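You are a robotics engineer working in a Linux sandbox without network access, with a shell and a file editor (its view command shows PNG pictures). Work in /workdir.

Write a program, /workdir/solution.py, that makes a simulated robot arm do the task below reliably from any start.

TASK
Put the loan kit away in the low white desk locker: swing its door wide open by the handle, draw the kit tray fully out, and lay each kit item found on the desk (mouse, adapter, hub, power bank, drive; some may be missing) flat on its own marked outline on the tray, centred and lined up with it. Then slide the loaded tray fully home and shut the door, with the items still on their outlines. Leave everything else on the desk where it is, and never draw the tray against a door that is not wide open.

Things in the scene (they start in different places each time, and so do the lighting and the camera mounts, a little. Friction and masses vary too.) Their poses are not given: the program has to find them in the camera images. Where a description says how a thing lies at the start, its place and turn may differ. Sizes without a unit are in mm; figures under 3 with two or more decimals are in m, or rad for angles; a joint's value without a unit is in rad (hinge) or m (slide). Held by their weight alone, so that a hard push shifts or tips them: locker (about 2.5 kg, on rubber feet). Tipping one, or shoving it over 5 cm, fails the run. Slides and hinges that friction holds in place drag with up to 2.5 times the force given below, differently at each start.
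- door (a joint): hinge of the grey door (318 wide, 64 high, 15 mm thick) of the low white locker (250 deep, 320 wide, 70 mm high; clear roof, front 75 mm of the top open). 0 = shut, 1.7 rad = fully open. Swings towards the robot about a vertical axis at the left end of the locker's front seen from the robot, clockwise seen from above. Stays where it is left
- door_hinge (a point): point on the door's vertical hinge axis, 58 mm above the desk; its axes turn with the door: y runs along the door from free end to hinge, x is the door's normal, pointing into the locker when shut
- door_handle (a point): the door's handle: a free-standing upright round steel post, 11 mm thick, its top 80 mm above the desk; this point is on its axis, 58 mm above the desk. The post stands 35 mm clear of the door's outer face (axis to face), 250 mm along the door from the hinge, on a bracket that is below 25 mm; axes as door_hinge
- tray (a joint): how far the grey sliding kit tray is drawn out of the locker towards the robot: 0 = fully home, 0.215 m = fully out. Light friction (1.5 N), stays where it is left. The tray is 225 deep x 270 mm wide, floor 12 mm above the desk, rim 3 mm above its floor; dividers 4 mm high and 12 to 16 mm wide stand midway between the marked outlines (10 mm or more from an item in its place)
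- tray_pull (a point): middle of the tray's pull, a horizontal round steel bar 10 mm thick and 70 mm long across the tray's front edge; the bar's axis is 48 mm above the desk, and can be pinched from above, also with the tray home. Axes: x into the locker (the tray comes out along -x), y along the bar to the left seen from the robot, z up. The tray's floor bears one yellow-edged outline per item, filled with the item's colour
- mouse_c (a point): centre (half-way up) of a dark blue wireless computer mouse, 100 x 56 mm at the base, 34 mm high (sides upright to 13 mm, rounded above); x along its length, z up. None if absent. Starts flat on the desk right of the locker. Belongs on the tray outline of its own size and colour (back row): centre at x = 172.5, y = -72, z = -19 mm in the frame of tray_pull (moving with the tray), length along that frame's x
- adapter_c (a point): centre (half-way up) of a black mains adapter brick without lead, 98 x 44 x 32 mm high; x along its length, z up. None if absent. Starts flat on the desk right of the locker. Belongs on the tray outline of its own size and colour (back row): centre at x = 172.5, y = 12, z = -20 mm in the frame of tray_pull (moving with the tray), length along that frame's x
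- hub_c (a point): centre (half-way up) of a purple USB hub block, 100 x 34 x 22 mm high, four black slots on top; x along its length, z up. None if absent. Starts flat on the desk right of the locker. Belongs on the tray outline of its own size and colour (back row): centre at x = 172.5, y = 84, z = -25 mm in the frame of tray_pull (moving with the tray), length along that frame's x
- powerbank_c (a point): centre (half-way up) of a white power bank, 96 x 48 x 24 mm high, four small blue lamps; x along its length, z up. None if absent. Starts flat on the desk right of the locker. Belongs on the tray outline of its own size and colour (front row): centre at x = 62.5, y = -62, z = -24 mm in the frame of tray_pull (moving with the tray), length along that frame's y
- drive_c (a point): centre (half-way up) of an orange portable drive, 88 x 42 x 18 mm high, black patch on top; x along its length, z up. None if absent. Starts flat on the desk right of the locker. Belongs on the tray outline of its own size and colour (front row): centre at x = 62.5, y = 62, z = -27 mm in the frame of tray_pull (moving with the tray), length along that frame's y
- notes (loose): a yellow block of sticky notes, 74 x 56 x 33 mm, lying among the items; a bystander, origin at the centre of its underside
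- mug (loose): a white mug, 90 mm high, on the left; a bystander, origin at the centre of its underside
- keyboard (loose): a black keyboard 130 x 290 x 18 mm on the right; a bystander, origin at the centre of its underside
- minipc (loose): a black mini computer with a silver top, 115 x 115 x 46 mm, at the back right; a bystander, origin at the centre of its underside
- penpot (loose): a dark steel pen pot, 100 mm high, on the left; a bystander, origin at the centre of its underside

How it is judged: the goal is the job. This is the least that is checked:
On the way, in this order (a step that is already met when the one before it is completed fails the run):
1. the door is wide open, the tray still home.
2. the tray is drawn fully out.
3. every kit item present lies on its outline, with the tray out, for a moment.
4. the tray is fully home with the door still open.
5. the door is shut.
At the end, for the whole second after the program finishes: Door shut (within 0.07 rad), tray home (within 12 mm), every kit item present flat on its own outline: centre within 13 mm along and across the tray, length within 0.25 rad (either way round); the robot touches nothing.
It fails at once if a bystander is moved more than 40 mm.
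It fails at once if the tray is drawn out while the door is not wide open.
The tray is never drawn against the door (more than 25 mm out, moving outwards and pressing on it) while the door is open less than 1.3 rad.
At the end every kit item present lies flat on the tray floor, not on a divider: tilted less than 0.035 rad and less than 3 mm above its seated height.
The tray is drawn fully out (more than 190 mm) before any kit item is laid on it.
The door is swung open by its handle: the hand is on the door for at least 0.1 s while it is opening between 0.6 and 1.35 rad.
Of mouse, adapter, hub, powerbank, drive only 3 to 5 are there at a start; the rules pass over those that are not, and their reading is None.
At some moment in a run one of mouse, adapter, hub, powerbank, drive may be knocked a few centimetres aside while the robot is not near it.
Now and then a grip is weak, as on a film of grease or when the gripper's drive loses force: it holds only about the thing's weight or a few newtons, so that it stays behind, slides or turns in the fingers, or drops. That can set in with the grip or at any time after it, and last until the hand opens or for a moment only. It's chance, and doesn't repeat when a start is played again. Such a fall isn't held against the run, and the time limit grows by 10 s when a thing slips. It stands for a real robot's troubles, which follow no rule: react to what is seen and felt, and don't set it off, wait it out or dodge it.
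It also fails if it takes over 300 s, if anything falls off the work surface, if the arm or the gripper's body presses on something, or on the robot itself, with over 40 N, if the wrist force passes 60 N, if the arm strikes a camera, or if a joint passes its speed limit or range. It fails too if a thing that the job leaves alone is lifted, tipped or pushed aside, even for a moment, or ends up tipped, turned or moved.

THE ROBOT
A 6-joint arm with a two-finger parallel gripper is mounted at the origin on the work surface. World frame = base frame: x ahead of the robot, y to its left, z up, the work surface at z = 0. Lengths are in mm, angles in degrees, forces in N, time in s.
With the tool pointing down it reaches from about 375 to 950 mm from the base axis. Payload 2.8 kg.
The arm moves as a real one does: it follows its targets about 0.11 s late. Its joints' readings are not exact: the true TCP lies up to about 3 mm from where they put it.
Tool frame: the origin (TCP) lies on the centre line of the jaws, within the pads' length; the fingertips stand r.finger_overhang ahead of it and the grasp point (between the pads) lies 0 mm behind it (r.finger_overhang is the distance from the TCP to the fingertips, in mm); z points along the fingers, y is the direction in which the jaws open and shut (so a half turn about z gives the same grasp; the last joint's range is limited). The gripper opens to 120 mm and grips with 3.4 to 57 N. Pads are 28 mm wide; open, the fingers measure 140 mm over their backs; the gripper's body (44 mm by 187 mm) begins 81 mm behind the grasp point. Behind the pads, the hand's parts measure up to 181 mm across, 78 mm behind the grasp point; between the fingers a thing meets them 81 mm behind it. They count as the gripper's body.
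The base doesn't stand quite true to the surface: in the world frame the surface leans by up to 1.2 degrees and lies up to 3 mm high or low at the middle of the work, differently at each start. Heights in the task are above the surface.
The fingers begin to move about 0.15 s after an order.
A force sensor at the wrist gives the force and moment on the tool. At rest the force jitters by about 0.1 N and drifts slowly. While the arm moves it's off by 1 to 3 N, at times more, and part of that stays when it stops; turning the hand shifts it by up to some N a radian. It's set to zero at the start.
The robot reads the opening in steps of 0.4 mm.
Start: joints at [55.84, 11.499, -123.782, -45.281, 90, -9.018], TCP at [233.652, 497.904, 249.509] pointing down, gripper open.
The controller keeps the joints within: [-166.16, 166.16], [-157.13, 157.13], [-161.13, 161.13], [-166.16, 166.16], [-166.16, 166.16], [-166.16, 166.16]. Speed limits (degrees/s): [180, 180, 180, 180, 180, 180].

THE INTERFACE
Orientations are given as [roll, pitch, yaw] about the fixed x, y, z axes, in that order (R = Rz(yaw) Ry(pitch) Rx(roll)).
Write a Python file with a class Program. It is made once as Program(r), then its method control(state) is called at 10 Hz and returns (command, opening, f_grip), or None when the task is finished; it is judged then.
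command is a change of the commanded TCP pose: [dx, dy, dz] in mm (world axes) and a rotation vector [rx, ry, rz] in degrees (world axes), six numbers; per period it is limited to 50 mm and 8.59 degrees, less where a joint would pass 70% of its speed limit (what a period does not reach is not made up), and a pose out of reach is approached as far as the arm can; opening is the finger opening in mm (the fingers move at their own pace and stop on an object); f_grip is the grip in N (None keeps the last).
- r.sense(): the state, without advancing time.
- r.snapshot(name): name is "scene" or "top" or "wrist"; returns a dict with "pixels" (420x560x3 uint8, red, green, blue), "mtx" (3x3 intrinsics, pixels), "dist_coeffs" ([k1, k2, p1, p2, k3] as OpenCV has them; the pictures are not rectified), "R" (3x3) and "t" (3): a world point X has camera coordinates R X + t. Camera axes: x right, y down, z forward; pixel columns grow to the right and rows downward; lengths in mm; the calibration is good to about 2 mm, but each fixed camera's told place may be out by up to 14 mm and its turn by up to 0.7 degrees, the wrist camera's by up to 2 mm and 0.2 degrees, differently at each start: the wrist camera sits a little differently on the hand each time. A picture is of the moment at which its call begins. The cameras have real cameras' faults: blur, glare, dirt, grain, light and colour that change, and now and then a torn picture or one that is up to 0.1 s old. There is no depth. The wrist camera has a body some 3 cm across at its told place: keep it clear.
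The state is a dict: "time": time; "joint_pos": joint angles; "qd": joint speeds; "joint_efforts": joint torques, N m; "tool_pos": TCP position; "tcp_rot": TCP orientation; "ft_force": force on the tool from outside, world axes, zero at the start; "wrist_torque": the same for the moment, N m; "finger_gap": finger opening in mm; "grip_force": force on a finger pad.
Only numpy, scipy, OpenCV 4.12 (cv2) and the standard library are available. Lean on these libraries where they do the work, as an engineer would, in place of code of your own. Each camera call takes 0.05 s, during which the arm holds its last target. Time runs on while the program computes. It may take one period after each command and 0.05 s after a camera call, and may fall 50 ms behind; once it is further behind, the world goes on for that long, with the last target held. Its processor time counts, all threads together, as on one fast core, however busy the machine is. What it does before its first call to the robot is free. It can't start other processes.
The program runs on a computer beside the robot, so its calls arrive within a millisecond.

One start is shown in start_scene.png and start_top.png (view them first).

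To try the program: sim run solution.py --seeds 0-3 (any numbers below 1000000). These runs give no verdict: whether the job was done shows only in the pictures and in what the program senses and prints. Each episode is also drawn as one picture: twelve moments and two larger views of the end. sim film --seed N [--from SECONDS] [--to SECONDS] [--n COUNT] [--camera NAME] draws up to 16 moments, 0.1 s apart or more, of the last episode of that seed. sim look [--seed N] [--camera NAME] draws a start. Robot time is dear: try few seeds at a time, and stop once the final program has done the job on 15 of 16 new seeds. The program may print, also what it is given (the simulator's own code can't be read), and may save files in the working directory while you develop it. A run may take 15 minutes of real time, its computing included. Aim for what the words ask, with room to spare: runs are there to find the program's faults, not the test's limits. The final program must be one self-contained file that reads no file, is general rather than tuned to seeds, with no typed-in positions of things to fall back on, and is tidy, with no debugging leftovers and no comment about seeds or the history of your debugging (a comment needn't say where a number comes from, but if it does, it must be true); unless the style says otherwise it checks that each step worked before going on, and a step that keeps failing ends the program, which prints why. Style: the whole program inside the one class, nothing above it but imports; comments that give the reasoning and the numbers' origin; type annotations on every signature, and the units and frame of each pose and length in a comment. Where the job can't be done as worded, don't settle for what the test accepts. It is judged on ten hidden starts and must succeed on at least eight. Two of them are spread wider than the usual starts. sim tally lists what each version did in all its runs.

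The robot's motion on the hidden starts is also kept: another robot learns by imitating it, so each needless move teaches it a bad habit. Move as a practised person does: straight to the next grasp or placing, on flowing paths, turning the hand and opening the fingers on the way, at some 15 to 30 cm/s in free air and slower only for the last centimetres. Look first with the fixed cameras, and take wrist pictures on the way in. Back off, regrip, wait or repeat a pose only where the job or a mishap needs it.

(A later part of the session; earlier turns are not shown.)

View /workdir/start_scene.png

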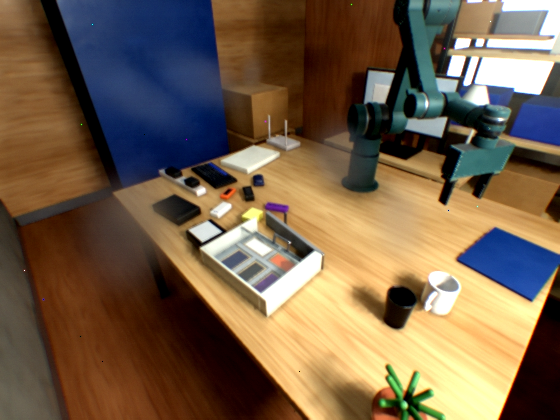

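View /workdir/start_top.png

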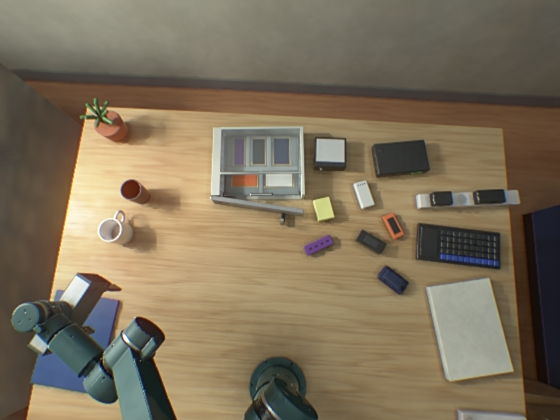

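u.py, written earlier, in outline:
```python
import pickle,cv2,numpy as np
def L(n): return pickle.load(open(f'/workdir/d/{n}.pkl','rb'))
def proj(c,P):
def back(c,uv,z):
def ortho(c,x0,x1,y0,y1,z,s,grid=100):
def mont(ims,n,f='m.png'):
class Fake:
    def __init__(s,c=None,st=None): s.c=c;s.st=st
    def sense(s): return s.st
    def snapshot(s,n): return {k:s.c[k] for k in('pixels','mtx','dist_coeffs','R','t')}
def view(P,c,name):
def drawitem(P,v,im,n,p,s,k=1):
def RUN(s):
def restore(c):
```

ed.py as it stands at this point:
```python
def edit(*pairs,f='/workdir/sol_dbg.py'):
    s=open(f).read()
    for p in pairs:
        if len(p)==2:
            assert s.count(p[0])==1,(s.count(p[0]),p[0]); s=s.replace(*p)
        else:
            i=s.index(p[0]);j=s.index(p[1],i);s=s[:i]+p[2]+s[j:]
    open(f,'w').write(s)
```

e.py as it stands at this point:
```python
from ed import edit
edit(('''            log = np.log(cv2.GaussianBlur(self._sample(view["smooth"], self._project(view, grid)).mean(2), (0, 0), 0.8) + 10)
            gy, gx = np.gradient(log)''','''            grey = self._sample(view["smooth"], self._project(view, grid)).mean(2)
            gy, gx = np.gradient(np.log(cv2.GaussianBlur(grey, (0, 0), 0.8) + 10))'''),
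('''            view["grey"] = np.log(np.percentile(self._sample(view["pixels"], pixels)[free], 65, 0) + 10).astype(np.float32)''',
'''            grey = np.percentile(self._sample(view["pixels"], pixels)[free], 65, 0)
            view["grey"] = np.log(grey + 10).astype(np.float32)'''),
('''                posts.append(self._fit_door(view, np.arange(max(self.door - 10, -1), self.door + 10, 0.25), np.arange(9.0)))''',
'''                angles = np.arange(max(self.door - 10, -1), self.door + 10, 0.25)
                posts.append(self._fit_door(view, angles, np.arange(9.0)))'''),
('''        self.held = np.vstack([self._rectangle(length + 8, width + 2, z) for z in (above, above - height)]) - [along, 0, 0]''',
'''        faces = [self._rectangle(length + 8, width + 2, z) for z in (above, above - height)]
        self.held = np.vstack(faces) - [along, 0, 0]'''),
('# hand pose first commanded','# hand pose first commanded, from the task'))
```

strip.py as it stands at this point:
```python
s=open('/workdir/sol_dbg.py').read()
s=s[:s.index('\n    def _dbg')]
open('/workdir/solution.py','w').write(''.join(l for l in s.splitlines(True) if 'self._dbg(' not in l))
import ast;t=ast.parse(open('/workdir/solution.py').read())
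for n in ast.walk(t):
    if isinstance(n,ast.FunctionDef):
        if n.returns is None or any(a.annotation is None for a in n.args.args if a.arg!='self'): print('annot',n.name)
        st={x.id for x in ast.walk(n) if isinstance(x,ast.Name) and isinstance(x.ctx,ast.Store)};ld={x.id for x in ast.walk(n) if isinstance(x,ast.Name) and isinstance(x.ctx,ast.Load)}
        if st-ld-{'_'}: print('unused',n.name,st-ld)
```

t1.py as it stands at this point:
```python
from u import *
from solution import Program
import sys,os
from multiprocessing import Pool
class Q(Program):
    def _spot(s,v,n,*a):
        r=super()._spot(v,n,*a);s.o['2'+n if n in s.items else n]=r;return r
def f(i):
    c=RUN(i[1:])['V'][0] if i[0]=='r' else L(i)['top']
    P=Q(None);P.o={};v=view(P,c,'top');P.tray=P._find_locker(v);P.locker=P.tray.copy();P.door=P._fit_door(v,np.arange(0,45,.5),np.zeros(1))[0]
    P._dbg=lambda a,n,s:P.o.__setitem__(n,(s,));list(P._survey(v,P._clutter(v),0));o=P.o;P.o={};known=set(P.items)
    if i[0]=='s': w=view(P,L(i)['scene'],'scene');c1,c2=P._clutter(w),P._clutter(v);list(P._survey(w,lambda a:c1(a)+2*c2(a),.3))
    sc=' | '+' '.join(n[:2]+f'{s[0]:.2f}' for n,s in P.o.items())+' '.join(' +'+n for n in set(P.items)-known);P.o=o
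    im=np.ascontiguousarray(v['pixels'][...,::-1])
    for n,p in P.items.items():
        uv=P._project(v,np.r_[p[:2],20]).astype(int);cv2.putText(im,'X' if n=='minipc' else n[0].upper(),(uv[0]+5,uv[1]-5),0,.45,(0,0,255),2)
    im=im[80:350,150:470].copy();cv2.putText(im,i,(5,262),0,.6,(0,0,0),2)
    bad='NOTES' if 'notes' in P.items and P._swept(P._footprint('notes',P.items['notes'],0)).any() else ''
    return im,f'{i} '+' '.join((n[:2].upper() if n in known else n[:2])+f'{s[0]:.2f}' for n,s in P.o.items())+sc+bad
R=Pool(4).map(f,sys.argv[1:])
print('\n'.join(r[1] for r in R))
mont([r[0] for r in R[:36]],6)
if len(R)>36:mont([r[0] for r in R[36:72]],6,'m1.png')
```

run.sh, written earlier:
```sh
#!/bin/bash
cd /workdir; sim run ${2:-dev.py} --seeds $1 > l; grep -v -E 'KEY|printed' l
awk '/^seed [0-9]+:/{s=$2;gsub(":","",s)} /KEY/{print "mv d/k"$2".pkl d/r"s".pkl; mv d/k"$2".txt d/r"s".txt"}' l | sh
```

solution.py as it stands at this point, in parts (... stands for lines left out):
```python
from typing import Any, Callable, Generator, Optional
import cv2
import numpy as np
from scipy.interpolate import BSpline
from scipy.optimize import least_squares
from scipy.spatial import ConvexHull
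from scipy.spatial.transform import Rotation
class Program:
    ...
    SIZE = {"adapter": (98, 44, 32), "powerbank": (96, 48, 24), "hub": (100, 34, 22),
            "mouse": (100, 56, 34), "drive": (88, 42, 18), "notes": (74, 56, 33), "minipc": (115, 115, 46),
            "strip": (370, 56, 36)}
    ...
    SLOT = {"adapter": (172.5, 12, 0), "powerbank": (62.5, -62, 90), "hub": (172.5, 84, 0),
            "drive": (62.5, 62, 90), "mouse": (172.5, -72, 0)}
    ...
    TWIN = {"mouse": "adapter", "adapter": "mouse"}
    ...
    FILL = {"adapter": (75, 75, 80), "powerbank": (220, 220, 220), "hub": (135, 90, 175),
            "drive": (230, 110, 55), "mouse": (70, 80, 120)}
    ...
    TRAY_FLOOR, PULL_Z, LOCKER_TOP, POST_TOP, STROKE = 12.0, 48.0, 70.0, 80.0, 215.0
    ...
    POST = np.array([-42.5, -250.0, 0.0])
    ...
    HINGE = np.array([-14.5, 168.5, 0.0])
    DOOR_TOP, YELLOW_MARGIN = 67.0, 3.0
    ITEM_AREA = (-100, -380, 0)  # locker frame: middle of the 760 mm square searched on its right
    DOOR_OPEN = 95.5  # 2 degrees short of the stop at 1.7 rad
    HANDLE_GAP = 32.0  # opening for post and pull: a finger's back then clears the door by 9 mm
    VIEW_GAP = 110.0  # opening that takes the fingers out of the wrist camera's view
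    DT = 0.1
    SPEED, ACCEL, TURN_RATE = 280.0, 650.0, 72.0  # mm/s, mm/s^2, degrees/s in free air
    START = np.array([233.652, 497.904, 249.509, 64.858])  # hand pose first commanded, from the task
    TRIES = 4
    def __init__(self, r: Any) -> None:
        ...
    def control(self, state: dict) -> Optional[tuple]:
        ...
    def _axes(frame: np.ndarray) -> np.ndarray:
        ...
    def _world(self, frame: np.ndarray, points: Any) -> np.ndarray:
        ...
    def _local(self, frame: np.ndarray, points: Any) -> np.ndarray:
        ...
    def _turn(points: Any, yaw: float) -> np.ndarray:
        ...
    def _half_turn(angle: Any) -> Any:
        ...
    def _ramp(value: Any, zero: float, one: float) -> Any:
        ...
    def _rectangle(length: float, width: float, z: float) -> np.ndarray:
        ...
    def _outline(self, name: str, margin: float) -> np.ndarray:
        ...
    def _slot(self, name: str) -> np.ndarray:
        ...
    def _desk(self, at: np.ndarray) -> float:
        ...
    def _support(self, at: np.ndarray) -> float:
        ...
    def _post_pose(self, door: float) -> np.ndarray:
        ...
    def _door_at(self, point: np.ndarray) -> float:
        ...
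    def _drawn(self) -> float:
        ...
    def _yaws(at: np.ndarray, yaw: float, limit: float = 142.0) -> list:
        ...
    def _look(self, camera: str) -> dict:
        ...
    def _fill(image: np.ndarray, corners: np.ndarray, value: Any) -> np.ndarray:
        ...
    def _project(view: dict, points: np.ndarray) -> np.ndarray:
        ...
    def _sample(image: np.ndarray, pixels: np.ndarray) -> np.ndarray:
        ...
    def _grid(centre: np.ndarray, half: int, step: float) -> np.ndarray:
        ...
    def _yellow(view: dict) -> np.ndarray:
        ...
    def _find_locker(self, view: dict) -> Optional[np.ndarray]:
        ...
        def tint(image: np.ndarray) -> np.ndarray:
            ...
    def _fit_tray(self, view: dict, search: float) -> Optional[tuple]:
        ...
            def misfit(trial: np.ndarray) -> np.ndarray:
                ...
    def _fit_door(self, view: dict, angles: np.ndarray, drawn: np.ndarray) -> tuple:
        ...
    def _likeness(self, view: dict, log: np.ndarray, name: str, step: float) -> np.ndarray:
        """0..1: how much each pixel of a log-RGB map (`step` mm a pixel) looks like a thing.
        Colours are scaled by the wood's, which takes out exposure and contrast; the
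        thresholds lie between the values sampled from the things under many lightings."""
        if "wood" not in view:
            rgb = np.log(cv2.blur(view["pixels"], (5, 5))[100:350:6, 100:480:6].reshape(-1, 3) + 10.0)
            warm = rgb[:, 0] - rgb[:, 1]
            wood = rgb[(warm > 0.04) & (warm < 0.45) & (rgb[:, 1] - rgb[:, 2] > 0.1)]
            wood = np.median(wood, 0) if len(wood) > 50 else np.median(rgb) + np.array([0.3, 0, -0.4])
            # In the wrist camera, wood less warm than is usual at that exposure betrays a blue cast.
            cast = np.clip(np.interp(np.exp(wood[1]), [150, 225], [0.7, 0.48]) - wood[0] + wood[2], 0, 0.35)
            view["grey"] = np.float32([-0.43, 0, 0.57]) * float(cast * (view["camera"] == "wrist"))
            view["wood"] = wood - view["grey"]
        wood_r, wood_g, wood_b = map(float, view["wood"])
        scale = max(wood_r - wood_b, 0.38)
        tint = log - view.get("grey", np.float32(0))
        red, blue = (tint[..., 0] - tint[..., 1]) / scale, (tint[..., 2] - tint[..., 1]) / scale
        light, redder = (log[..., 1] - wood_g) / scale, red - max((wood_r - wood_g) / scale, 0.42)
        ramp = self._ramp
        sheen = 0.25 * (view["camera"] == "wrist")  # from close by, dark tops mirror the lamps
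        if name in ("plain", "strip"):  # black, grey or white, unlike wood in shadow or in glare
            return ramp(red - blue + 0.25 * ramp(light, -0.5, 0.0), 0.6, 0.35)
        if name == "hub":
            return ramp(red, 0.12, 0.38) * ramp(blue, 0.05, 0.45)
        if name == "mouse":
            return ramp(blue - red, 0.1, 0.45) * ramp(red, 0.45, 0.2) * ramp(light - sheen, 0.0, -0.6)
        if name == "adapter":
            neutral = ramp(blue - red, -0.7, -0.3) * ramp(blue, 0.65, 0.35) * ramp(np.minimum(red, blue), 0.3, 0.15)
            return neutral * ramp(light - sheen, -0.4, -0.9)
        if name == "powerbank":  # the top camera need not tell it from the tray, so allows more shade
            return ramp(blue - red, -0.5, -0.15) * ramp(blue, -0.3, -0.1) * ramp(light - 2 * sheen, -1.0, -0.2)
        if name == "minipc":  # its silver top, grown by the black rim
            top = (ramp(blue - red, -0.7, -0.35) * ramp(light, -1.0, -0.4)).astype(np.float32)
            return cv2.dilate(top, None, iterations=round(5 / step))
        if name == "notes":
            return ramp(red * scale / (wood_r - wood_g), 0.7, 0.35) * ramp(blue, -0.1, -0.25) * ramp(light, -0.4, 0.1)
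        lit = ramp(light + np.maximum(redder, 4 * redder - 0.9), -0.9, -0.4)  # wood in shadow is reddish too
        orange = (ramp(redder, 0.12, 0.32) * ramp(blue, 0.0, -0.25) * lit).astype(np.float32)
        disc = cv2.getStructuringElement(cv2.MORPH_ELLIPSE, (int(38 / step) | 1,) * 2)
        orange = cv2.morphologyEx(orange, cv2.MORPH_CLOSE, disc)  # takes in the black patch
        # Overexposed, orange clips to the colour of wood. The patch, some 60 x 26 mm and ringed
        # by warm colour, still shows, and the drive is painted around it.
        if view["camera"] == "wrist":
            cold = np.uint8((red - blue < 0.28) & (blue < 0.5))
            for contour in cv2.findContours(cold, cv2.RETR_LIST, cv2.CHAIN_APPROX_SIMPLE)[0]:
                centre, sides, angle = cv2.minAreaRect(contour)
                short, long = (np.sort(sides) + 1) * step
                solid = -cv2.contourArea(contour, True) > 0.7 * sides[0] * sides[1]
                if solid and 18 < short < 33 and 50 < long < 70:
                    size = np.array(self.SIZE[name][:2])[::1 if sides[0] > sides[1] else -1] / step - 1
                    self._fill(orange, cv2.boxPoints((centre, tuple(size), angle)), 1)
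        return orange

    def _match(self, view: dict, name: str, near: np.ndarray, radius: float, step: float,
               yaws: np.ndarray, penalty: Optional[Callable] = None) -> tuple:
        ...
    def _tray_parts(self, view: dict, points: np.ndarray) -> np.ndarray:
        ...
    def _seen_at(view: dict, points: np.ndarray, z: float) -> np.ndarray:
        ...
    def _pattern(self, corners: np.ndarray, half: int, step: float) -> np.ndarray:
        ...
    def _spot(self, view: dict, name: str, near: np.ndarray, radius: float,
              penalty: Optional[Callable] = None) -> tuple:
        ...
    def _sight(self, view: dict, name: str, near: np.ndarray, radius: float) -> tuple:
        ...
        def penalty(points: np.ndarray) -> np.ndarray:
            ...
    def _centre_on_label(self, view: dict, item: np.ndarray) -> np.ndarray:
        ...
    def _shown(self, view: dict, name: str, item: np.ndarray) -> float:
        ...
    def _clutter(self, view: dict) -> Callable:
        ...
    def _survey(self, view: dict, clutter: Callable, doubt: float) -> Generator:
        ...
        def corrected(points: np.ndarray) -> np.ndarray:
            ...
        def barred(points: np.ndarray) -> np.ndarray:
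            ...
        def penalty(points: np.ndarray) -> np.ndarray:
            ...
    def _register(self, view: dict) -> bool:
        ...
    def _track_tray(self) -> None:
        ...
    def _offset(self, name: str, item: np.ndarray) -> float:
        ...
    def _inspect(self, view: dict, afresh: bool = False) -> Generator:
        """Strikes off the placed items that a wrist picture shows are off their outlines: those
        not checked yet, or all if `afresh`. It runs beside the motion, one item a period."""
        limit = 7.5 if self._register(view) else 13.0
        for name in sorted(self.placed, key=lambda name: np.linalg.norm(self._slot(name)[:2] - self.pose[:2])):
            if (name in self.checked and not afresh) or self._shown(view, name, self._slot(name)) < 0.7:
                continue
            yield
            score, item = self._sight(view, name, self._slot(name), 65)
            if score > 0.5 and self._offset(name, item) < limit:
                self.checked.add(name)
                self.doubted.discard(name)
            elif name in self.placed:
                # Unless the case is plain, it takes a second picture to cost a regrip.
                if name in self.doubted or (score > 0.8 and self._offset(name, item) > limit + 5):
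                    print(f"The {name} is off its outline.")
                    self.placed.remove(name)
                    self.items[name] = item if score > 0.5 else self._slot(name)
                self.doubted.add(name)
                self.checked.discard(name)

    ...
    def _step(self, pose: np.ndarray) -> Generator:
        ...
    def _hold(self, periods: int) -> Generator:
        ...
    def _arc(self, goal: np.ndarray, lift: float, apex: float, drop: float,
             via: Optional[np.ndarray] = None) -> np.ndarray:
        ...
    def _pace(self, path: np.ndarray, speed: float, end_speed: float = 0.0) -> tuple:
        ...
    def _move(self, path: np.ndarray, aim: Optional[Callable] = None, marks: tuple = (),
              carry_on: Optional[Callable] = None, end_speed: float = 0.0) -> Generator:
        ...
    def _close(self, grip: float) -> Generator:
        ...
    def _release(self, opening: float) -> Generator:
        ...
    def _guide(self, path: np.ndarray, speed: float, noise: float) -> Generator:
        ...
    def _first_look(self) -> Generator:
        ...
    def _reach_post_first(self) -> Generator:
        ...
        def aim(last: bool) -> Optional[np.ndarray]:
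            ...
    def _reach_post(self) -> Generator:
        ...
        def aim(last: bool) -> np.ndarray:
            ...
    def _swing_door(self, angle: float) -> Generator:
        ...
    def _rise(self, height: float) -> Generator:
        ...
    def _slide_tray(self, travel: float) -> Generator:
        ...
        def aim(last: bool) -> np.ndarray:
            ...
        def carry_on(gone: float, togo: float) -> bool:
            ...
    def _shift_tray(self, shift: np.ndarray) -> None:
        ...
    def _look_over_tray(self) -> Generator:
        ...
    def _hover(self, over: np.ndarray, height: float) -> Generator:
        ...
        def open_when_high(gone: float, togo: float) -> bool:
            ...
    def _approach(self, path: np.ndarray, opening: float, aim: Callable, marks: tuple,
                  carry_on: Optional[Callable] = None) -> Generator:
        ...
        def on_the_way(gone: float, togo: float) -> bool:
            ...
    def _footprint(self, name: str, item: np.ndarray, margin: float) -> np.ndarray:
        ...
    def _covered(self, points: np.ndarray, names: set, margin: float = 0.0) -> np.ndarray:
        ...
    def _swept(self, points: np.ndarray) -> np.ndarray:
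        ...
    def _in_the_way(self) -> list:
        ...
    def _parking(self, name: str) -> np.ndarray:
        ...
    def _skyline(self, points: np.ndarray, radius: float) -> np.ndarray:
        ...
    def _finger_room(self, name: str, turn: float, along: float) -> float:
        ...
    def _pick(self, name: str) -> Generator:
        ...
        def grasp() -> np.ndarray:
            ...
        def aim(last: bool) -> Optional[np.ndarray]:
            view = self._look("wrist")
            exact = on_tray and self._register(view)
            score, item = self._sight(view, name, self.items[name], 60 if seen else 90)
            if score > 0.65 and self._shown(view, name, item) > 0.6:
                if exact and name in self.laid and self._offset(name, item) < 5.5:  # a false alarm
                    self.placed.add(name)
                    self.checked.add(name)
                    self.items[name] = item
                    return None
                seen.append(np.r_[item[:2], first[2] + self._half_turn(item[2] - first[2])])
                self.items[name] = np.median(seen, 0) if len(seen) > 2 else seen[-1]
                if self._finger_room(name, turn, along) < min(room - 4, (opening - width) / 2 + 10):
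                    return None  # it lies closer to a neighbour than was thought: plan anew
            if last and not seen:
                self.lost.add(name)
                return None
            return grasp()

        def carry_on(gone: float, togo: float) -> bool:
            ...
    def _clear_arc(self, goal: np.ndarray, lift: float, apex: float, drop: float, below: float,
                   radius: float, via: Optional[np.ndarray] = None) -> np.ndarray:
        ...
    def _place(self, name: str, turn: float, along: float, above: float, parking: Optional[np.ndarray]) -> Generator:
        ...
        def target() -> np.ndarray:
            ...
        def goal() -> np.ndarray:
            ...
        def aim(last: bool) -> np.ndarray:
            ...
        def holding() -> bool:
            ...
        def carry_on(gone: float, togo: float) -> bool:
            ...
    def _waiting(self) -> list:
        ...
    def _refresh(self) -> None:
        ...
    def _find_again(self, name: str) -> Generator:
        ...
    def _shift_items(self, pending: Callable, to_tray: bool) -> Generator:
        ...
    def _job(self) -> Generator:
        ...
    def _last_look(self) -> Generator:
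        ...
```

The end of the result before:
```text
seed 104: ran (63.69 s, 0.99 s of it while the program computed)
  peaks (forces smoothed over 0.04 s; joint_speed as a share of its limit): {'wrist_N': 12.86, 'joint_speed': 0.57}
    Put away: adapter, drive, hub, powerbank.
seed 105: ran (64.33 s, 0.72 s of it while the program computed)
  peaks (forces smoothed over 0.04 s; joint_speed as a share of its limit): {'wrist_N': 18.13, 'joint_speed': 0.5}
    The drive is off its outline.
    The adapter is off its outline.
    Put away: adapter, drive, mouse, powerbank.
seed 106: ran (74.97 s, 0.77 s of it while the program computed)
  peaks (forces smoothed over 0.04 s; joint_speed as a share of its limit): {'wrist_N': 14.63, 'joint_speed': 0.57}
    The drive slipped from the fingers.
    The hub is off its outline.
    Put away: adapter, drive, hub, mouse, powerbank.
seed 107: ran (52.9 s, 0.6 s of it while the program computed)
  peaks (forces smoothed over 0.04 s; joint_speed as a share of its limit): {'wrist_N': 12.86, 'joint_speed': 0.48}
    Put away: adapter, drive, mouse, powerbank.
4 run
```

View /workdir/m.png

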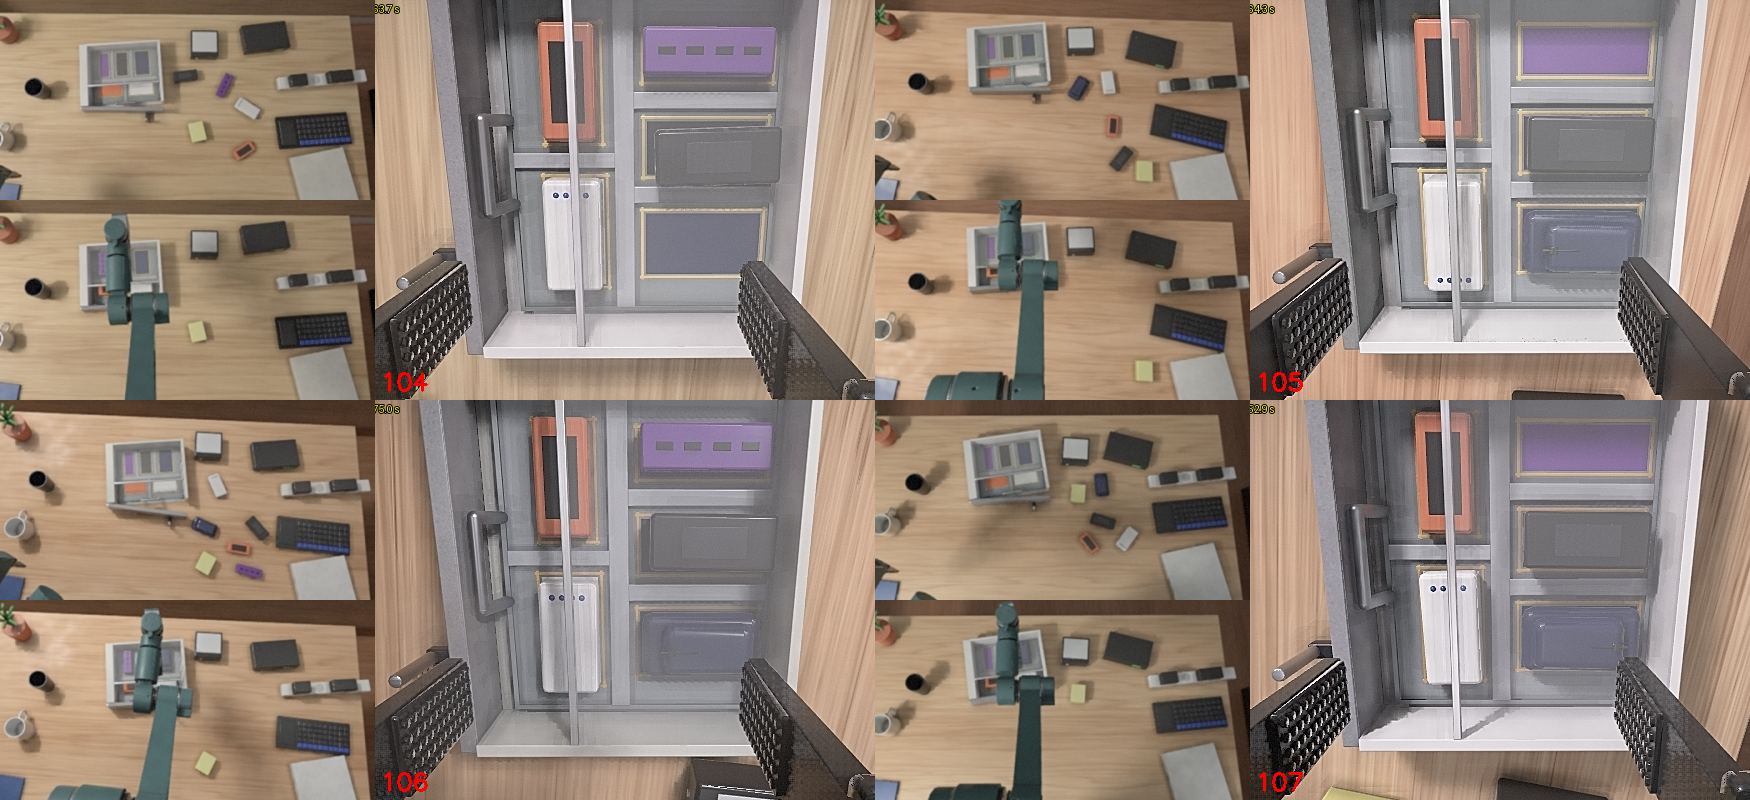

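```bash
cd /workdir && sim film --seed 104 --from 12 --to 52 --n 16 --camera wrist;  ./run.sh 104-105; for s in 104 105; do grep -E " (check|last|place|pick|again) " d/r$s.txt | cut -c1-110; echo; done
```

```text
picture: /workdir/pics/part_18_104.png
seed 104: ran (55.55 s, 1.0 s of it while the program computed)
  peaks (forces smoothed over 0.04 s; joint_speed as a share of its limit): {'wrist_N': 12.94, 'joint_speed': 0.55}
    Put away: adapter, drive, hub, powerbank.
seed 105: ran (65.05 s, 0.65 s of it while the program computed)
  peaks (forces smoothed over 0.04 s; joint_speed as a share of its limit): {'wrist_N': 24.8, 'joint_speed': 0.5}
    The adapter is off its outline.
    The powerbank is off its outline.
    The drive is off its outline.
    Put away: adapter, drive, mouse, powerbank.
seed 104 drawn, picture: /workdir/pics/film_139_104.png
seed 105 drawn, picture: /workdir/pics/film_139_105.png
2 run
14.9 #11 pick adapter done 0 0 64.00 [-0.7  0.6  0. ]
18.2 #12 place adapter done 1.40 [-1.3  0.   3.9] [0.8 0.4 1.9] 44.04
19.2 #14 check 7.50 adapter 1.28 [2.2 1.5 0.5]
21.8 #17 pick powerbank done 0 0 68.00 [ 0.8 -0.2  0.8]
25.4 #19 place powerbank done -0.85 [-1.   0.3  3.1] [ 0.6 -0.   1.7] 48.08
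26.4 #21 check 7.50 powerbank 1.09 [ 1.5 -0.1  0.5]
26.5 #21 check 7.50 adapter 0.94 [2.2 3.  0.5]
29.0 #24 pick hub done 0 0 54.00 [ 0.1 -0.1  0.5]
32.9 #26 place hub done -0.83 [-0.9 -0.4  2.6] [0.6 0.2 1.7] 34.13
34.0 #28 check 7.50 hub 1.38 [0.2 2.5 0.5]
34.1 #28 check 7.50 adapter 1.11 [2.6 2.  0.5]
36.7 #31 pick drive done 0 0 62.00 [-0.5  0.8 -0.6]
40.8 #33 place drive done -3.09 [-0.2  0.   2.2] [0.5 0.  1.4] 41.84
42.3 #35 check 7.50 drive 1.24 [0.  0.  0.5]
42.4 #36 check 7.50 adapter 1.22 [ 7.3 -4.8  0.5]
42.5 #36 check 7.50 hub 1.12 [-1.5 -0.4  0.5]
42.8 #37 check 7.50 powerbank 1.14 [ 1.5 -0.1  0.5]
43.0 #38 check 7.50 powerbank 1.35 [ 2.1 -4.2  0.5]
43.1 #38 check 7.50 drive 1.46 [0.  0.  0.5]
43.2 #38 check 7.50 adapter 1.16 [ 5.7 -4.6  0.5]
53.8 #41 last adapter 0.81 0.78 6.57
53.8 #41 last drive 1.24 1.24 1.67
53.8 #41 last hub 1.35 1.34 2.96
53.8 #41 last powerbank 1.21 1.22 1.49

15.1 #11 pick adapter done 0 0 64.00 [ 0.3 -0.6 -0.4]
19.2 #12 place adapter done -3.89 [-0.9 -0.8  1.7] [0.6 0.2 1.6] 44.04
20.2 #14 check 7.50 adapter 1.21 [1.4 0.1 0.7]
22.5 #17 pick powerbank done 0 0 68.00 [ 0.4  0.3 -0.2]
25.8 #19 place powerbank done 0.86 [-1.5 -0.8  0.8] [ 0.1 -0.2  1.4] 47.71
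26.8 #21 check 7.50 powerbank 0.89 [-0.1 -1.   0.7]
26.9 #21 check 7.50 adapter 0.91 [-0.2  1.2  0.7]
28.9 #24 pick drive done 0 0 62.00 [ 0.2 -1.2  0.5]
32.6 #26 place drive done -0.91 [-0.5 -1.3  2. ] [ 0.6 -0.1  1.6] 41.84
33.6 #28 check 7.50 drive 1.11 [ 6.2 -2.4 -5.3]
35.7 #31 pick mouse done 0 0 76.00 [ 0.6 -1.5 -1.3]
38.5 #33 place mouse done 0.18 [ 0.  -1.1  2.4] [0.5 0.1 1.7] 55.78
40.2 #35 check 7.50 powerbank 0.28 [ 1.5 -0.2  0.7]
40.3 #36 check 7.50 drive 1.37 [ 4.5 -0.6  0.7]
40.4 #36 check 7.50 adapter 1.02 [-8.9  9.3  0.7]
40.6 #37 check 7.50 mouse 0.97 [ 2.5 -0.4  0.7]
40.8 #37 check 7.50 powerbank 0.56 [ 3.6 -3.1  0.7]
40.9 #38 check 7.50 adapter 1.23 [-8.1  9.2  0.7]
41.1 #38 check 7.50 powerbank 0.92 [-0.1 -1.   0.7]
41.2 #38 check 7.50 drive 1.19 [ 4.  -0.6  0.7]
41.3 #38 check 7.50 mouse 1.24 [ 1.5 -0.2  0.7]
43.4 #41 pick adapter done 0 0 64.00 [1.  0.2 0.5]
45.1 #43 place adapter done 0.25 [-0.8 -0.1  2.6] [0.6 0.1 1.8] 44.04
46.8 #45 check 7.50 drive 1.36 [ 4.  -0.6  0.7]
47.0 #46 check 7.50 powerbank 0.14 [0.  0.  0.7]
47.1 #46 check 7.50 adapter 1.48 [3.1 0.6 0.7]
47.2 #47 check 7.50 mouse 0.97 [1.7 1.3 0.7]
47.4 #47 check 7.50 powerbank 0.45 [-0.4 -2.5  0.7]
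47.6 #47 check 7.50 drive 1.19 [8.6 0.3 0.7]
47.7 #47 check 7.50 adapter 1.28 [3.4 1.5 0.7]
47.8 #47 check 7.50 mouse 1.20 [0.  0.  0.7]
48.5 #49 pick powerbank given up 0 0 68.00 [-1.5 -0.7  0. ]
49.6 #51 check 7.50 drive 1.20 [8.6 0.3 0.7]
49.9 #52 check 7.50 powerbank 0.98 [-0.8 -5.4  0.7]
50.0 #52 check 7.50 adapter 0.91 [3.5 0.8 0.7]
50.1 #52 check 7.50 mouse 1.24 [ 1.5 -0.2  0.7]
50.6 #53 pick drive given up 0 0 62.00 [-0.5 -1.3  1.5]
51.9 #56 check 7.50 drive 1.46 [ 4.9 -0.7  0.7]
52.0 #56 check 7.50 powerbank 0.92 [0.1 0.5 0.7]
52.1 #57 check 7.50 adapter 1.37 [ 3.7  0.2 -2.3]
52.2 #57 check 7.50 mouse 1.20 [ 0.8 -1.6  0.7]
63.3 #60 last adapter 0.68 0.66 2.96
63.3 #60 last drive 0.72 0.72 2.47
63.3 #60 last mouse 0.54 0.54 0.49
63.3 #60 last powerbank 0.63 0.60 3.18
```

View /workdir/pics/part_18_104.png

```bash
cd /workdir && cat u.py | sed -n 36,70p; python3 -c "
from u import *
show(105,[22,23,24,28,35,37,46,47,51])"; grep "aim drive" d/r105.txt
```

View /workdir/m.png

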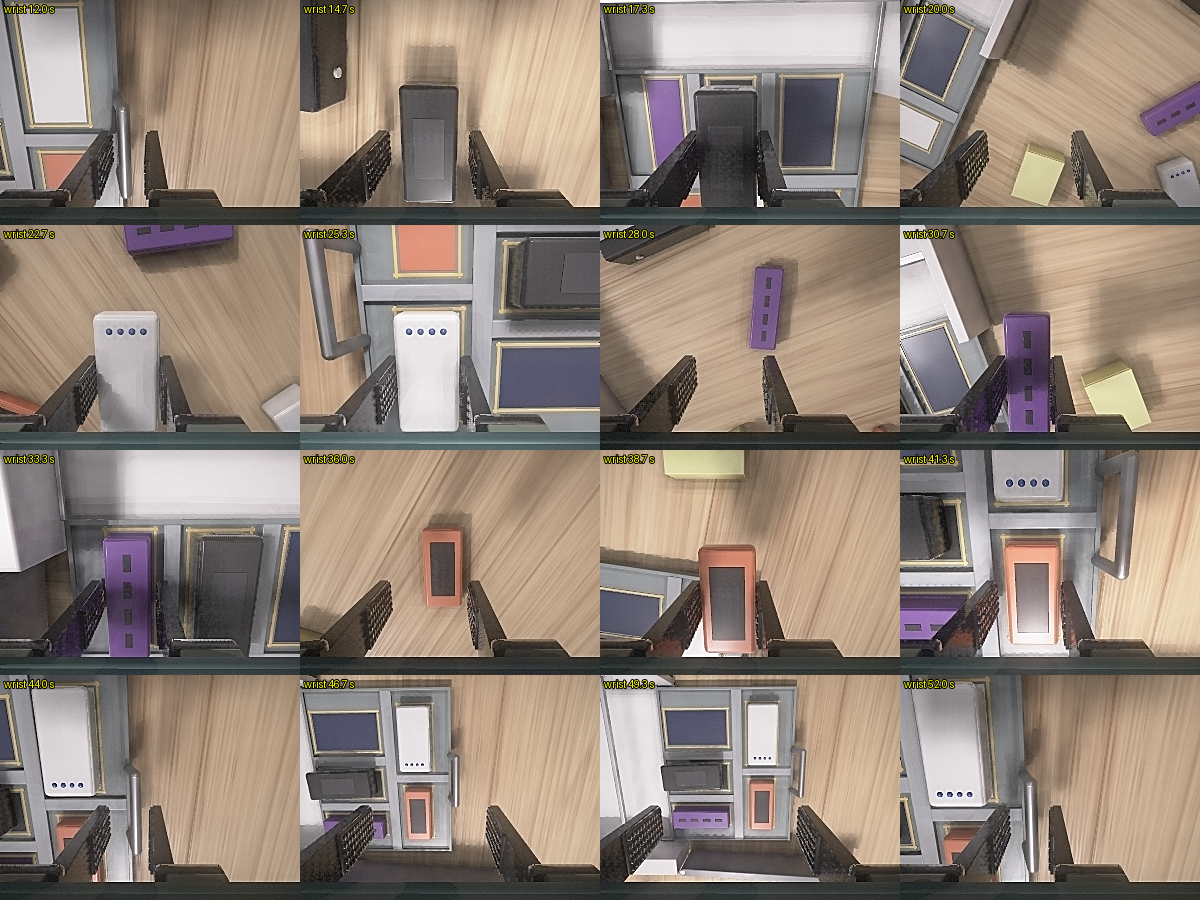

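```text
def RUN(s):
    d=L(f'r{s}')
    for v in d['V']: v['pixels']=cv2.imdecode(v['pixels'],1)
    return d
def restore(c):
    from solution import Program
    P=Program(None)
    for k in('tray','locker','slope','items','placed'): setattr(P,k,c[k].copy())
    P.pose=np.r_[c['st']['tool_pos'],c['st']['tcp_rot'][2]];P.state=c['st']
    return P,view(P,c,c['cam'])
def show(s,idx,n=3,draw=True):
    V=RUN(s)['V'];ims=[]
    for i in idx:
        P,v=restore(V[i]);im=np.ascontiguousarray(v['pixels'][...,::-1]);reg=V[i]['cam']=='wrist' and P._support(P.pose)>P._desk(P.pose) and P._register(v)
        if draw and V[i]['cam']=='wrist':
            for k,p in P.items.items():
                if P._shown(v,k,p)>.6: sc,q=P._sight(v,k,p,65);drawitem(P,v,im,k,q,sc)
        cv2.putText(im,f"#{i} t={V[i]['st']['time']:.1f} {reg}",(5,410),0,.6,(255,255,255));ims.append(im)
    mont(ims,n)
27.8 #22 aim drive 1.04 [ 484.7 -270.    -3. ] 0.78 False
27.9 #23 aim drive 1.07 [ 483.2 -270.    -3. ] 0.78 False
28.2 #24 aim drive 1.30 [ 479.2 -268.5   -3. ] 1.00 False
50.4 #53 aim drive 0.97 [470.4 181.   99. ] 0.87 True
```

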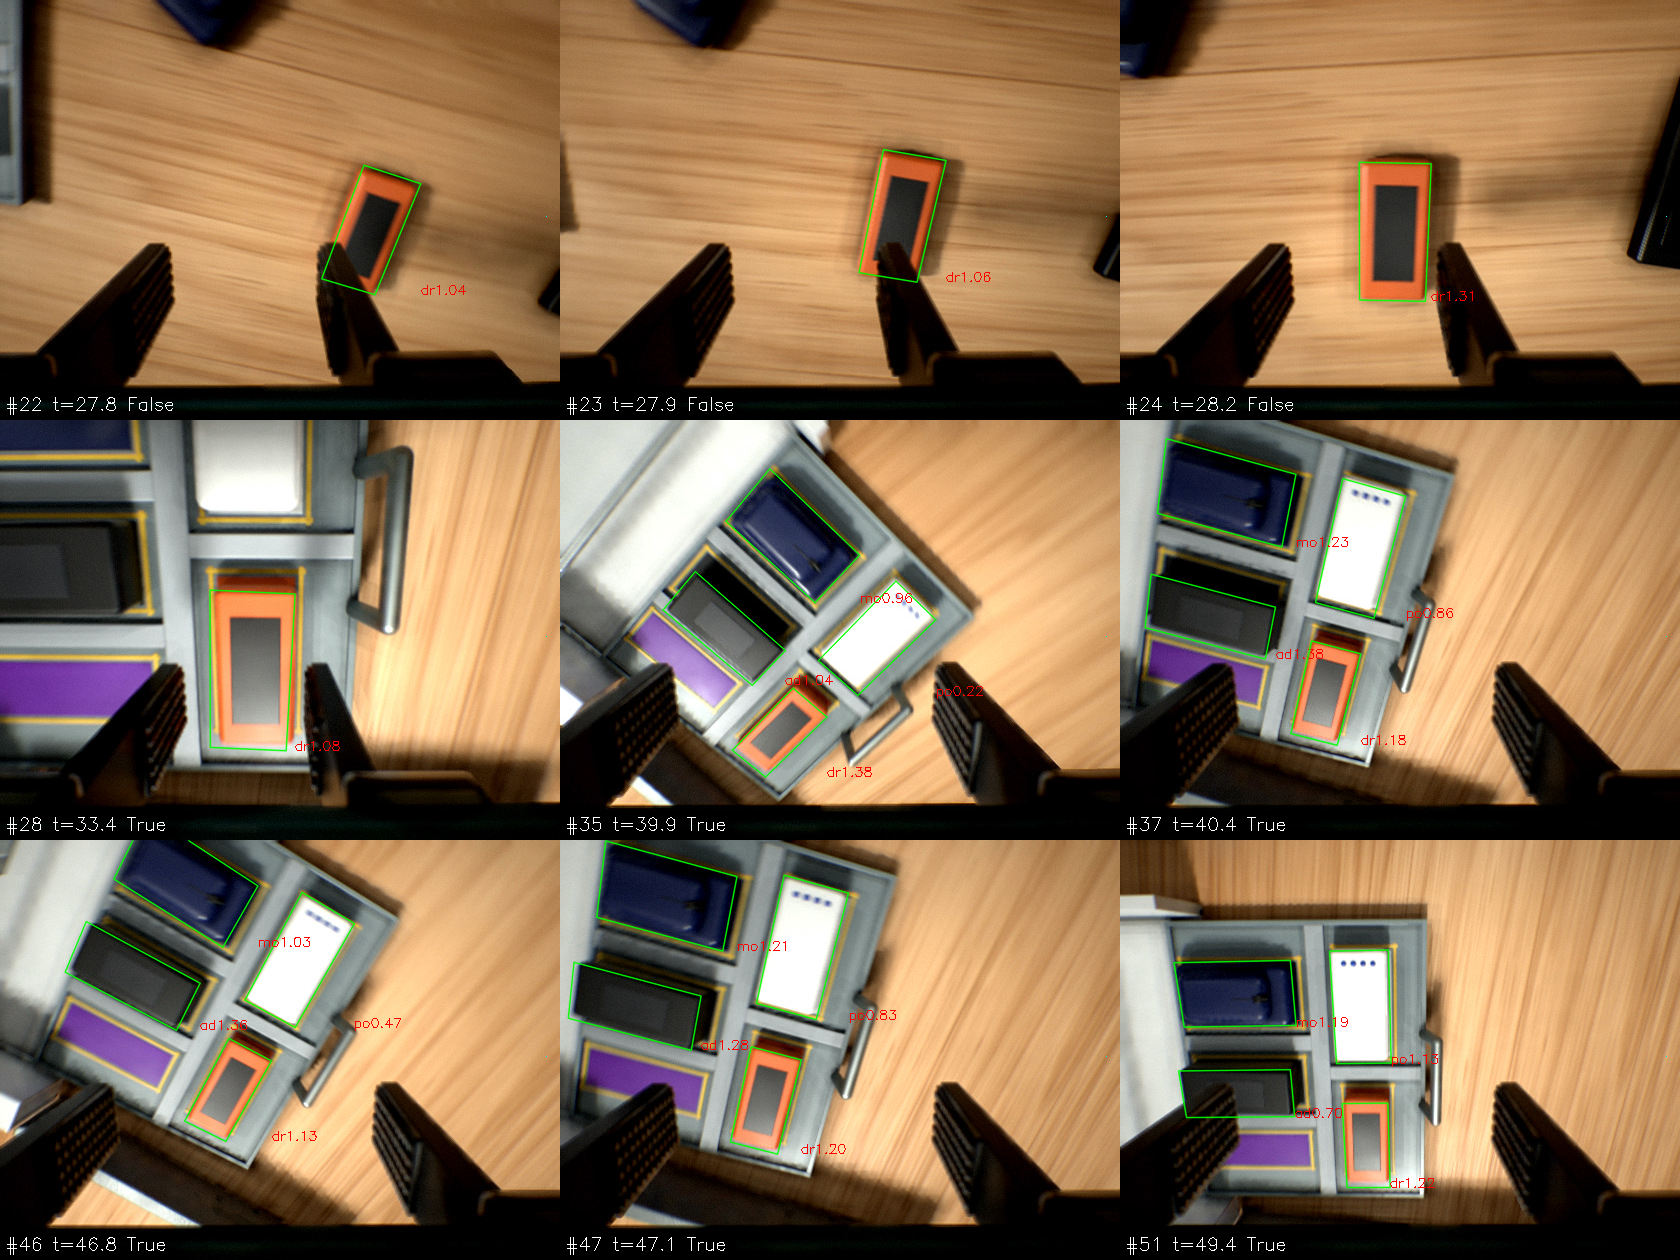

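```bash
cd /workdir && cat > t9.py <<'E'
import re,glob,numpy as np
np.set_printoptions(precision=1,suppress=True)
from u import L
R=[]
for s in (9,10,15,21,22,23,24,104,105,8,11,12,13,14):
    A=[];hold={};LL=L(f'r{s}')['L'];T=np.array([l[0]['time'] for l in LL]);yaw=lambda t:LL[np.abs(T-t).argmin()][1][3]
    for l in open(f'd/r{s}.txt'):
        w=l.replace('[',' ').replace(']',' ').split()
        if len(w)<4: continue
        if w[2]=='aim':A.append([float(x) for x in w[4:9]])
        if w[2]=='pick':
            a=np.array(A);A=[];hold.pop(w[3],0)
            if len(a)==3 and w[4]=='done':
                ok=(a[:,0]>.65)&(a[:,4]>.6);y=np.radians(yaw(float(w[0])));x=a[:,1:3]@[np.cos(y),np.sin(y)]
                used=np.median(x) if ok.all() else x[ok][-1];hold[w[3]]=dict(s=s,n=w[3],x=np.where(ok,x-used,np.nan),sh=a[:,4],c=[]);R.append(hold[w[3]])
        if w[2]=='place' and w[3] in hold: hold[w[3]]['sg']=np.sign(np.cos(np.radians(yaw(float(w[0]))-(90 if w[3] in('drive','powerbank') else 0))))
        if w[2]=='check' and w[4] in hold and float(w[5])>.6: hold[w[4]]['c'].append(float(w[6])*hold[w[4]].get('sg',1))
E=[]
for r in R:
    if r['c'] and abs(np.median(r['c'][:3]))<7:
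        t=np.median(r['c'][:3]);E.append(np.r_[r['x']-t,-t]);print(r['s'],r['n'][:3],E[-1],r['sh'])
E=np.array(E);print(np.nanmean(E,0),np.sqrt(np.nanmean(np.minimum(E**2,100),0)))
E
python3 t9.py; cat t6.py
```

```text
9 ada [-0.82 -0.9  -3.4  -0.9 ] [1. 1. 1.]
9 pow [nan 0.2 0.2 0.2] [0.37 0.76 1.  ]
9 hub [ 0.    0.   -1.21 -0.  ] [1. 1. 1.]
9 mou [  nan -0.03 -2.5  -2.5 ] [0.38 0.79 1.  ]
9 dri [0.45 0.45 0.68 0.45] [1. 1. 1.]
10 pow [-0.13 -1.6  -3.07 -1.6 ] [0.99 0.91 1.  ]
10 dri [ 1.3   1.3  -2.89  1.3 ] [1.   0.94 0.95]
10 mou [  nan -2.59 -1.1  -1.1 ] [0.56 0.78 0.89]
10 pow [ 1.04 -1.45 -1.5  -1.45] [1. 1. 1.]
15 mou [ 1.39 -0.1  -1.59 -0.1 ] [1.   0.96 1.  ]
15 ada [ nan -1.8 -1.8 -1.8] [0.38 0.73 1.  ]
15 pow [ nan 5.65 5.65 5.65] [0.35 0.67 1.  ]
15 pow [ 1.87  1.3  -0.19  1.3 ] [1. 1. 1.]
21 ada [-2.04 -3.3  -3.3  -3.3 ] [1. 1. 1.]
21 pow [-0.29 -1.5  -1.5  -1.5 ] [1. 1. 1.]
21 hub [ 1.37   nan -0.2  -0.2 ] [0.63 0.52 0.98]
21 dri [1.9 1.9 1.9 1.9] [1. 1. 1.]
21 mou [ 0.09 -1.6  -3.29 -1.6 ] [1. 1. 1.]
21 ada [-0.35 -1.67 -1.4  -1.4 ] [1. 1. 1.]
22 pow [ 0.7  0.7 -0.2  0.7] [1. 1. 1.]
22 ada [-1.77 -3.2  -3.2  -3.2 ] [0.87 0.7  1.  ]
22 hub [ 1.37 -0.1  -0.1  -0.1 ] [1. 1. 1.]
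22 dri [3.9  5.35 0.04 3.9 ] [0.94 0.74 1.  ]
22 mou [ nan -3.1 -1.6 -1.6] [0.43 0.71 1.  ]
23 mou [-0.2  -0.2   0.62 -0.2 ] [1. 1. 1.]
23 pow [ nan -2.1 -2.1 -2.1] [0.48 0.7  1.  ]
23 hub [ 0.7   0.7  -1.47  0.7 ] [0.98 0.82 0.9 ]
23 dri [3.5  2.5  0.72 2.5 ] [1. 1. 1.]
24 ada [1. 1. 1. 1.] [1. 1. 1.]
24 hub [2.3 2.3 2.3 2.3] [1. 1. 1.]
24 dri [4.07  nan 3.2  3.2 ] [0.88 0.79 1.  ]
24 mou [ 0.05 -1.37 -0.6  -0.6 ] [0.89 1.   1.  ]
24 ada [-1.19 -1.2  -1.42 -1.2 ] [1. 1. 1.]
104 ada [-2.2 -2.2 -2.2 -2.2] [1. 1. 1.]
104 pow [  nan -2.76 -1.5  -1.5 ] [0.29 0.63 1.  ]
104 hub [ 1.33  0.65 -0.69  0.65] [1. 1. 1.]
104 dri [ 0.   0.  -2.1 -0. ] [1. 1. 1.]
105 ada [ 1.14  0.2  -3.09  0.2 ] [1. 1. 1.]
105 pow [1.58 0.1  0.1  0.1 ] [0.94 0.82 0.99]
105 dri [6.   4.5  0.43 4.5 ] [0.78 0.78 1.  ]
105 mou [-1.7  -1.7  -3.93 -1.7 ] [1. 1. 1.]
105 ada [-2.18 -3.4  -4.17 -3.4 ] [1. 1. 1.]
8 pow [  nan -2.96  1.25  1.25] [0.52 0.83 1.  ]
8 hub [ 0.05 -1.25 -0.5  -0.5 ] [1. 1. 1.]
8 dri [ 3.44 -0.75 -0.75 -0.75] [0.85 1.   1.  ]
8 mou [  nan  0.44 -0.3  -0.3 ] [0.54 0.81 1.  ]
11 ada [ 1.11   nan -0.1  -0.1 ] [0.88 0.54 0.88]
11 pow [-0.4 -0.4 -0.4 -0.4] [0.84 0.77 1.  ]
11 hub [ 0.    0.   -1.34 -0.  ] [1. 1. 1.]
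11 dri [2.5  4.62 1.09 2.5 ] [1. 1. 1.]
11 mou [-0.51 -0.4   0.6  -0.4 ] [0.74 0.78 1.  ]
11 pow [6.3  6.3  6.79 6.3 ] [1. 1. 1.]
12 ada [-1.5 -1.5 -3.  -1.5] [0.9 1.  1. ]
12 pow [-0.9  -0.9  -1.21 -0.9 ] [0.89 1.   1.  ]
12 mou [ 0.51 -0.6  -1.71 -0.6 ] [1. 1. 1.]
13 ada [ 0.04 -0.5  -1.4  -0.5 ] [1. 1. 1.]
13 pow [1.57 0.4  0.4  0.4 ] [1. 1. 1.]
13 hub [ 0.    0.99 -0.39 -0.  ] [0.99 0.77 1.  ]
13 dri [ 4.46  1.5  -0.92  1.5 ] [0.66 0.61 0.98]
14 ada [ 1.3 -1.2 -3.7 -1.2] [1.   0.95 0.96]
14 pow [ 1.02 -0.15 -1.32 -0.15] [0.98 0.9  1.  ]
14 hub [ 3.32  0.    0.   -0.  ] [1. 1. 1.]
14 mou [  nan -2.16 -1.7  -1.7 ] [0.53 0.68 1.  ]
[ 0.89 -0.13 -0.78 -0.03] [2.1  2.15 2.14 1.92]
from u import *
import sys,re
A={}
for s in sys.argv[1:]:
  V=RUN(s)['V'];n=0;o=[]
  for i,c in enumerate(V[:67] if s=='9' else V[:-3]):
    if c['cam']!='wrist':continue
    P,v=restore(c);P.measured=True;P.handled=set(P.SLOT)
    if c['st']['grip_force']>5 or P.pose[2]<80 or not P.placed or not P._register(v):continue
    for k in P.placed:
        p=P._slot(k)
        if P._shown(v,k,p)<.7:continue
        sc,q=P._sight(v,k,p,65);st=P._match(v,k,p,4.5,1.5,p[2:])[0];n+=1;G=P._drawn()<100;A.setdefault((k,G),[]).append((sc,P._offset(k,q)))
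        if P._offset(k,q)>7.5 or sc<.5:o.append(f'#{i}{k[:2]}{"G"*G} {sc:.2f}/{st:.2f} {P._offset(k,q):.0f}')
  print(s,n,' | '.join(o))
for k in sorted(A):print(k,len(A[k]),np.percentile(A[k],[10,50,80],0).T.ravel())
```

```bash
cd /workdir && export OPENBLAS_NUM_THREADS=1; python3 t6.py 105 104 24 22 10 | grep -v -E "^\('(ada|dri|hub|mou)"; cat > e.py <<'E'
from ed import edit
edit(('''            return ramp(blue - red, -0.5, -0.15) * ramp(blue, -0.3, -0.1) * ramp(light - 2 * sheen, -1.0, -0.2)
''','''            white = ramp(blue - red, -0.5, -0.15) * ramp(blue, -0.3, -0.1) * ramp(light - 2 * sheen, -1.0, -0.2)
            return np.maximum(white, ramp(log.min(-1), np.log(245), np.log(258)))  # clipping hides the cast
'''),
('''            if score > 0.5 and self._offset(name, item) < limit:
''','''            # One picture can be 3 mm out, or faint, so it takes more to overturn a pass.
            if self._offset(name, item) < (limit + 2 if name in self.checked else limit * (score > 0.5)):
'''),
('''                self.items[name] = np.median(seen, 0) if len(seen) > 2 else seen[-1]
''','''                # The last picture is the nearest; the median guards against its being late.
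                self.items[name] = (np.median(seen, 0) + seen[-1]) / 2 if len(seen) > 2 else seen[-1]
'''))
E
python3 e.py; python3 strip.py; python3 t6.py 105 104 24 22 10| grep -v -E "^\('(ada|dri|hub|mou)"; python3 t1.py $(for i in $(seq 0 87); do echo s$i; done) > o; grep -o -i -E "\bpo[0-9.]+" o | sort | awk 'NR<4{print} {a[NR]=$0} END{print a[NR-2],a[NR-1],a[NR]}'; grep -c PO o; grep + o
```

```text
105 62 #35po 0.22/0.22 1 | #35ad 1.04/0.81 10 | #36ad 1.25/0.80 11 | #37ad 1.38/1.00 11 | #45po 0.10/0.10 0 | #46po 0.43/0.45 3 | #47dr 1.19/1.19 9 | #51dr 1.20/1.18 9 | #55po 0.72/0.88 8
104 18 
24 38 #44ad 1.14/0.46 15 | #45ad 1.13/0.71 12 | #46hu 0.48/0.48 3 | #53mo 1.08/1.07 9 | #54mo 1.35/1.30 8 | #58moG 0.31/0.34 3
22 22 
10 26 #28po 1.11/0.69 8 | #29po 1.06/0.78 11 | #30po 1.16/0.96 8 | #43moG 0.48/0.48 0
('powerbank', False) 32 [0.54 1.1  1.3  0.98 2.77 5.65]
('powerbank', True) 4 [0.73 1.04 1.13 1.49 2.15 2.95]
105 62 #35ad 1.04/0.81 10 | #35po 0.22/0.22 1 | #36ad 1.25/0.80 11 | #37ad 1.38/1.00 11 | #45po 0.10/0.10 0 | #46po 0.43/0.45 3 | #47dr 1.19/1.19 9 | #51dr 1.20/1.18 9 | #55po 0.72/0.88 8
104 18 
24 38 #44ad 1.14/0.46 15 | #45ad 1.13/0.71 12 | #46hu 0.48/0.48 3 | #53mo 1.08/1.07 9 | #54mo 1.35/1.30 8 | #58moG 0.31/0.34 3
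22 22 
10 26 #28po 1.11/0.69 8 | #29po 1.06/0.78 11 | #30po 1.16/0.96 8 | #43moG 0.48/0.48 0
('powerbank', False) 32 [0.54 1.1  1.3  0.98 2.77 5.65]
('powerbank', True) 4 [0.73 1.04 1.13 1.49 2.15 2.95]
PO1.04
PO1.18
PO1.18
po0.48 po0.54 po0.60
74
s39 AD1.09 PO1.04 HU1.23 dr0.27 mo0.23 NO1.31 2a0.44 | dr0.40 mo1.14 +mouse
```

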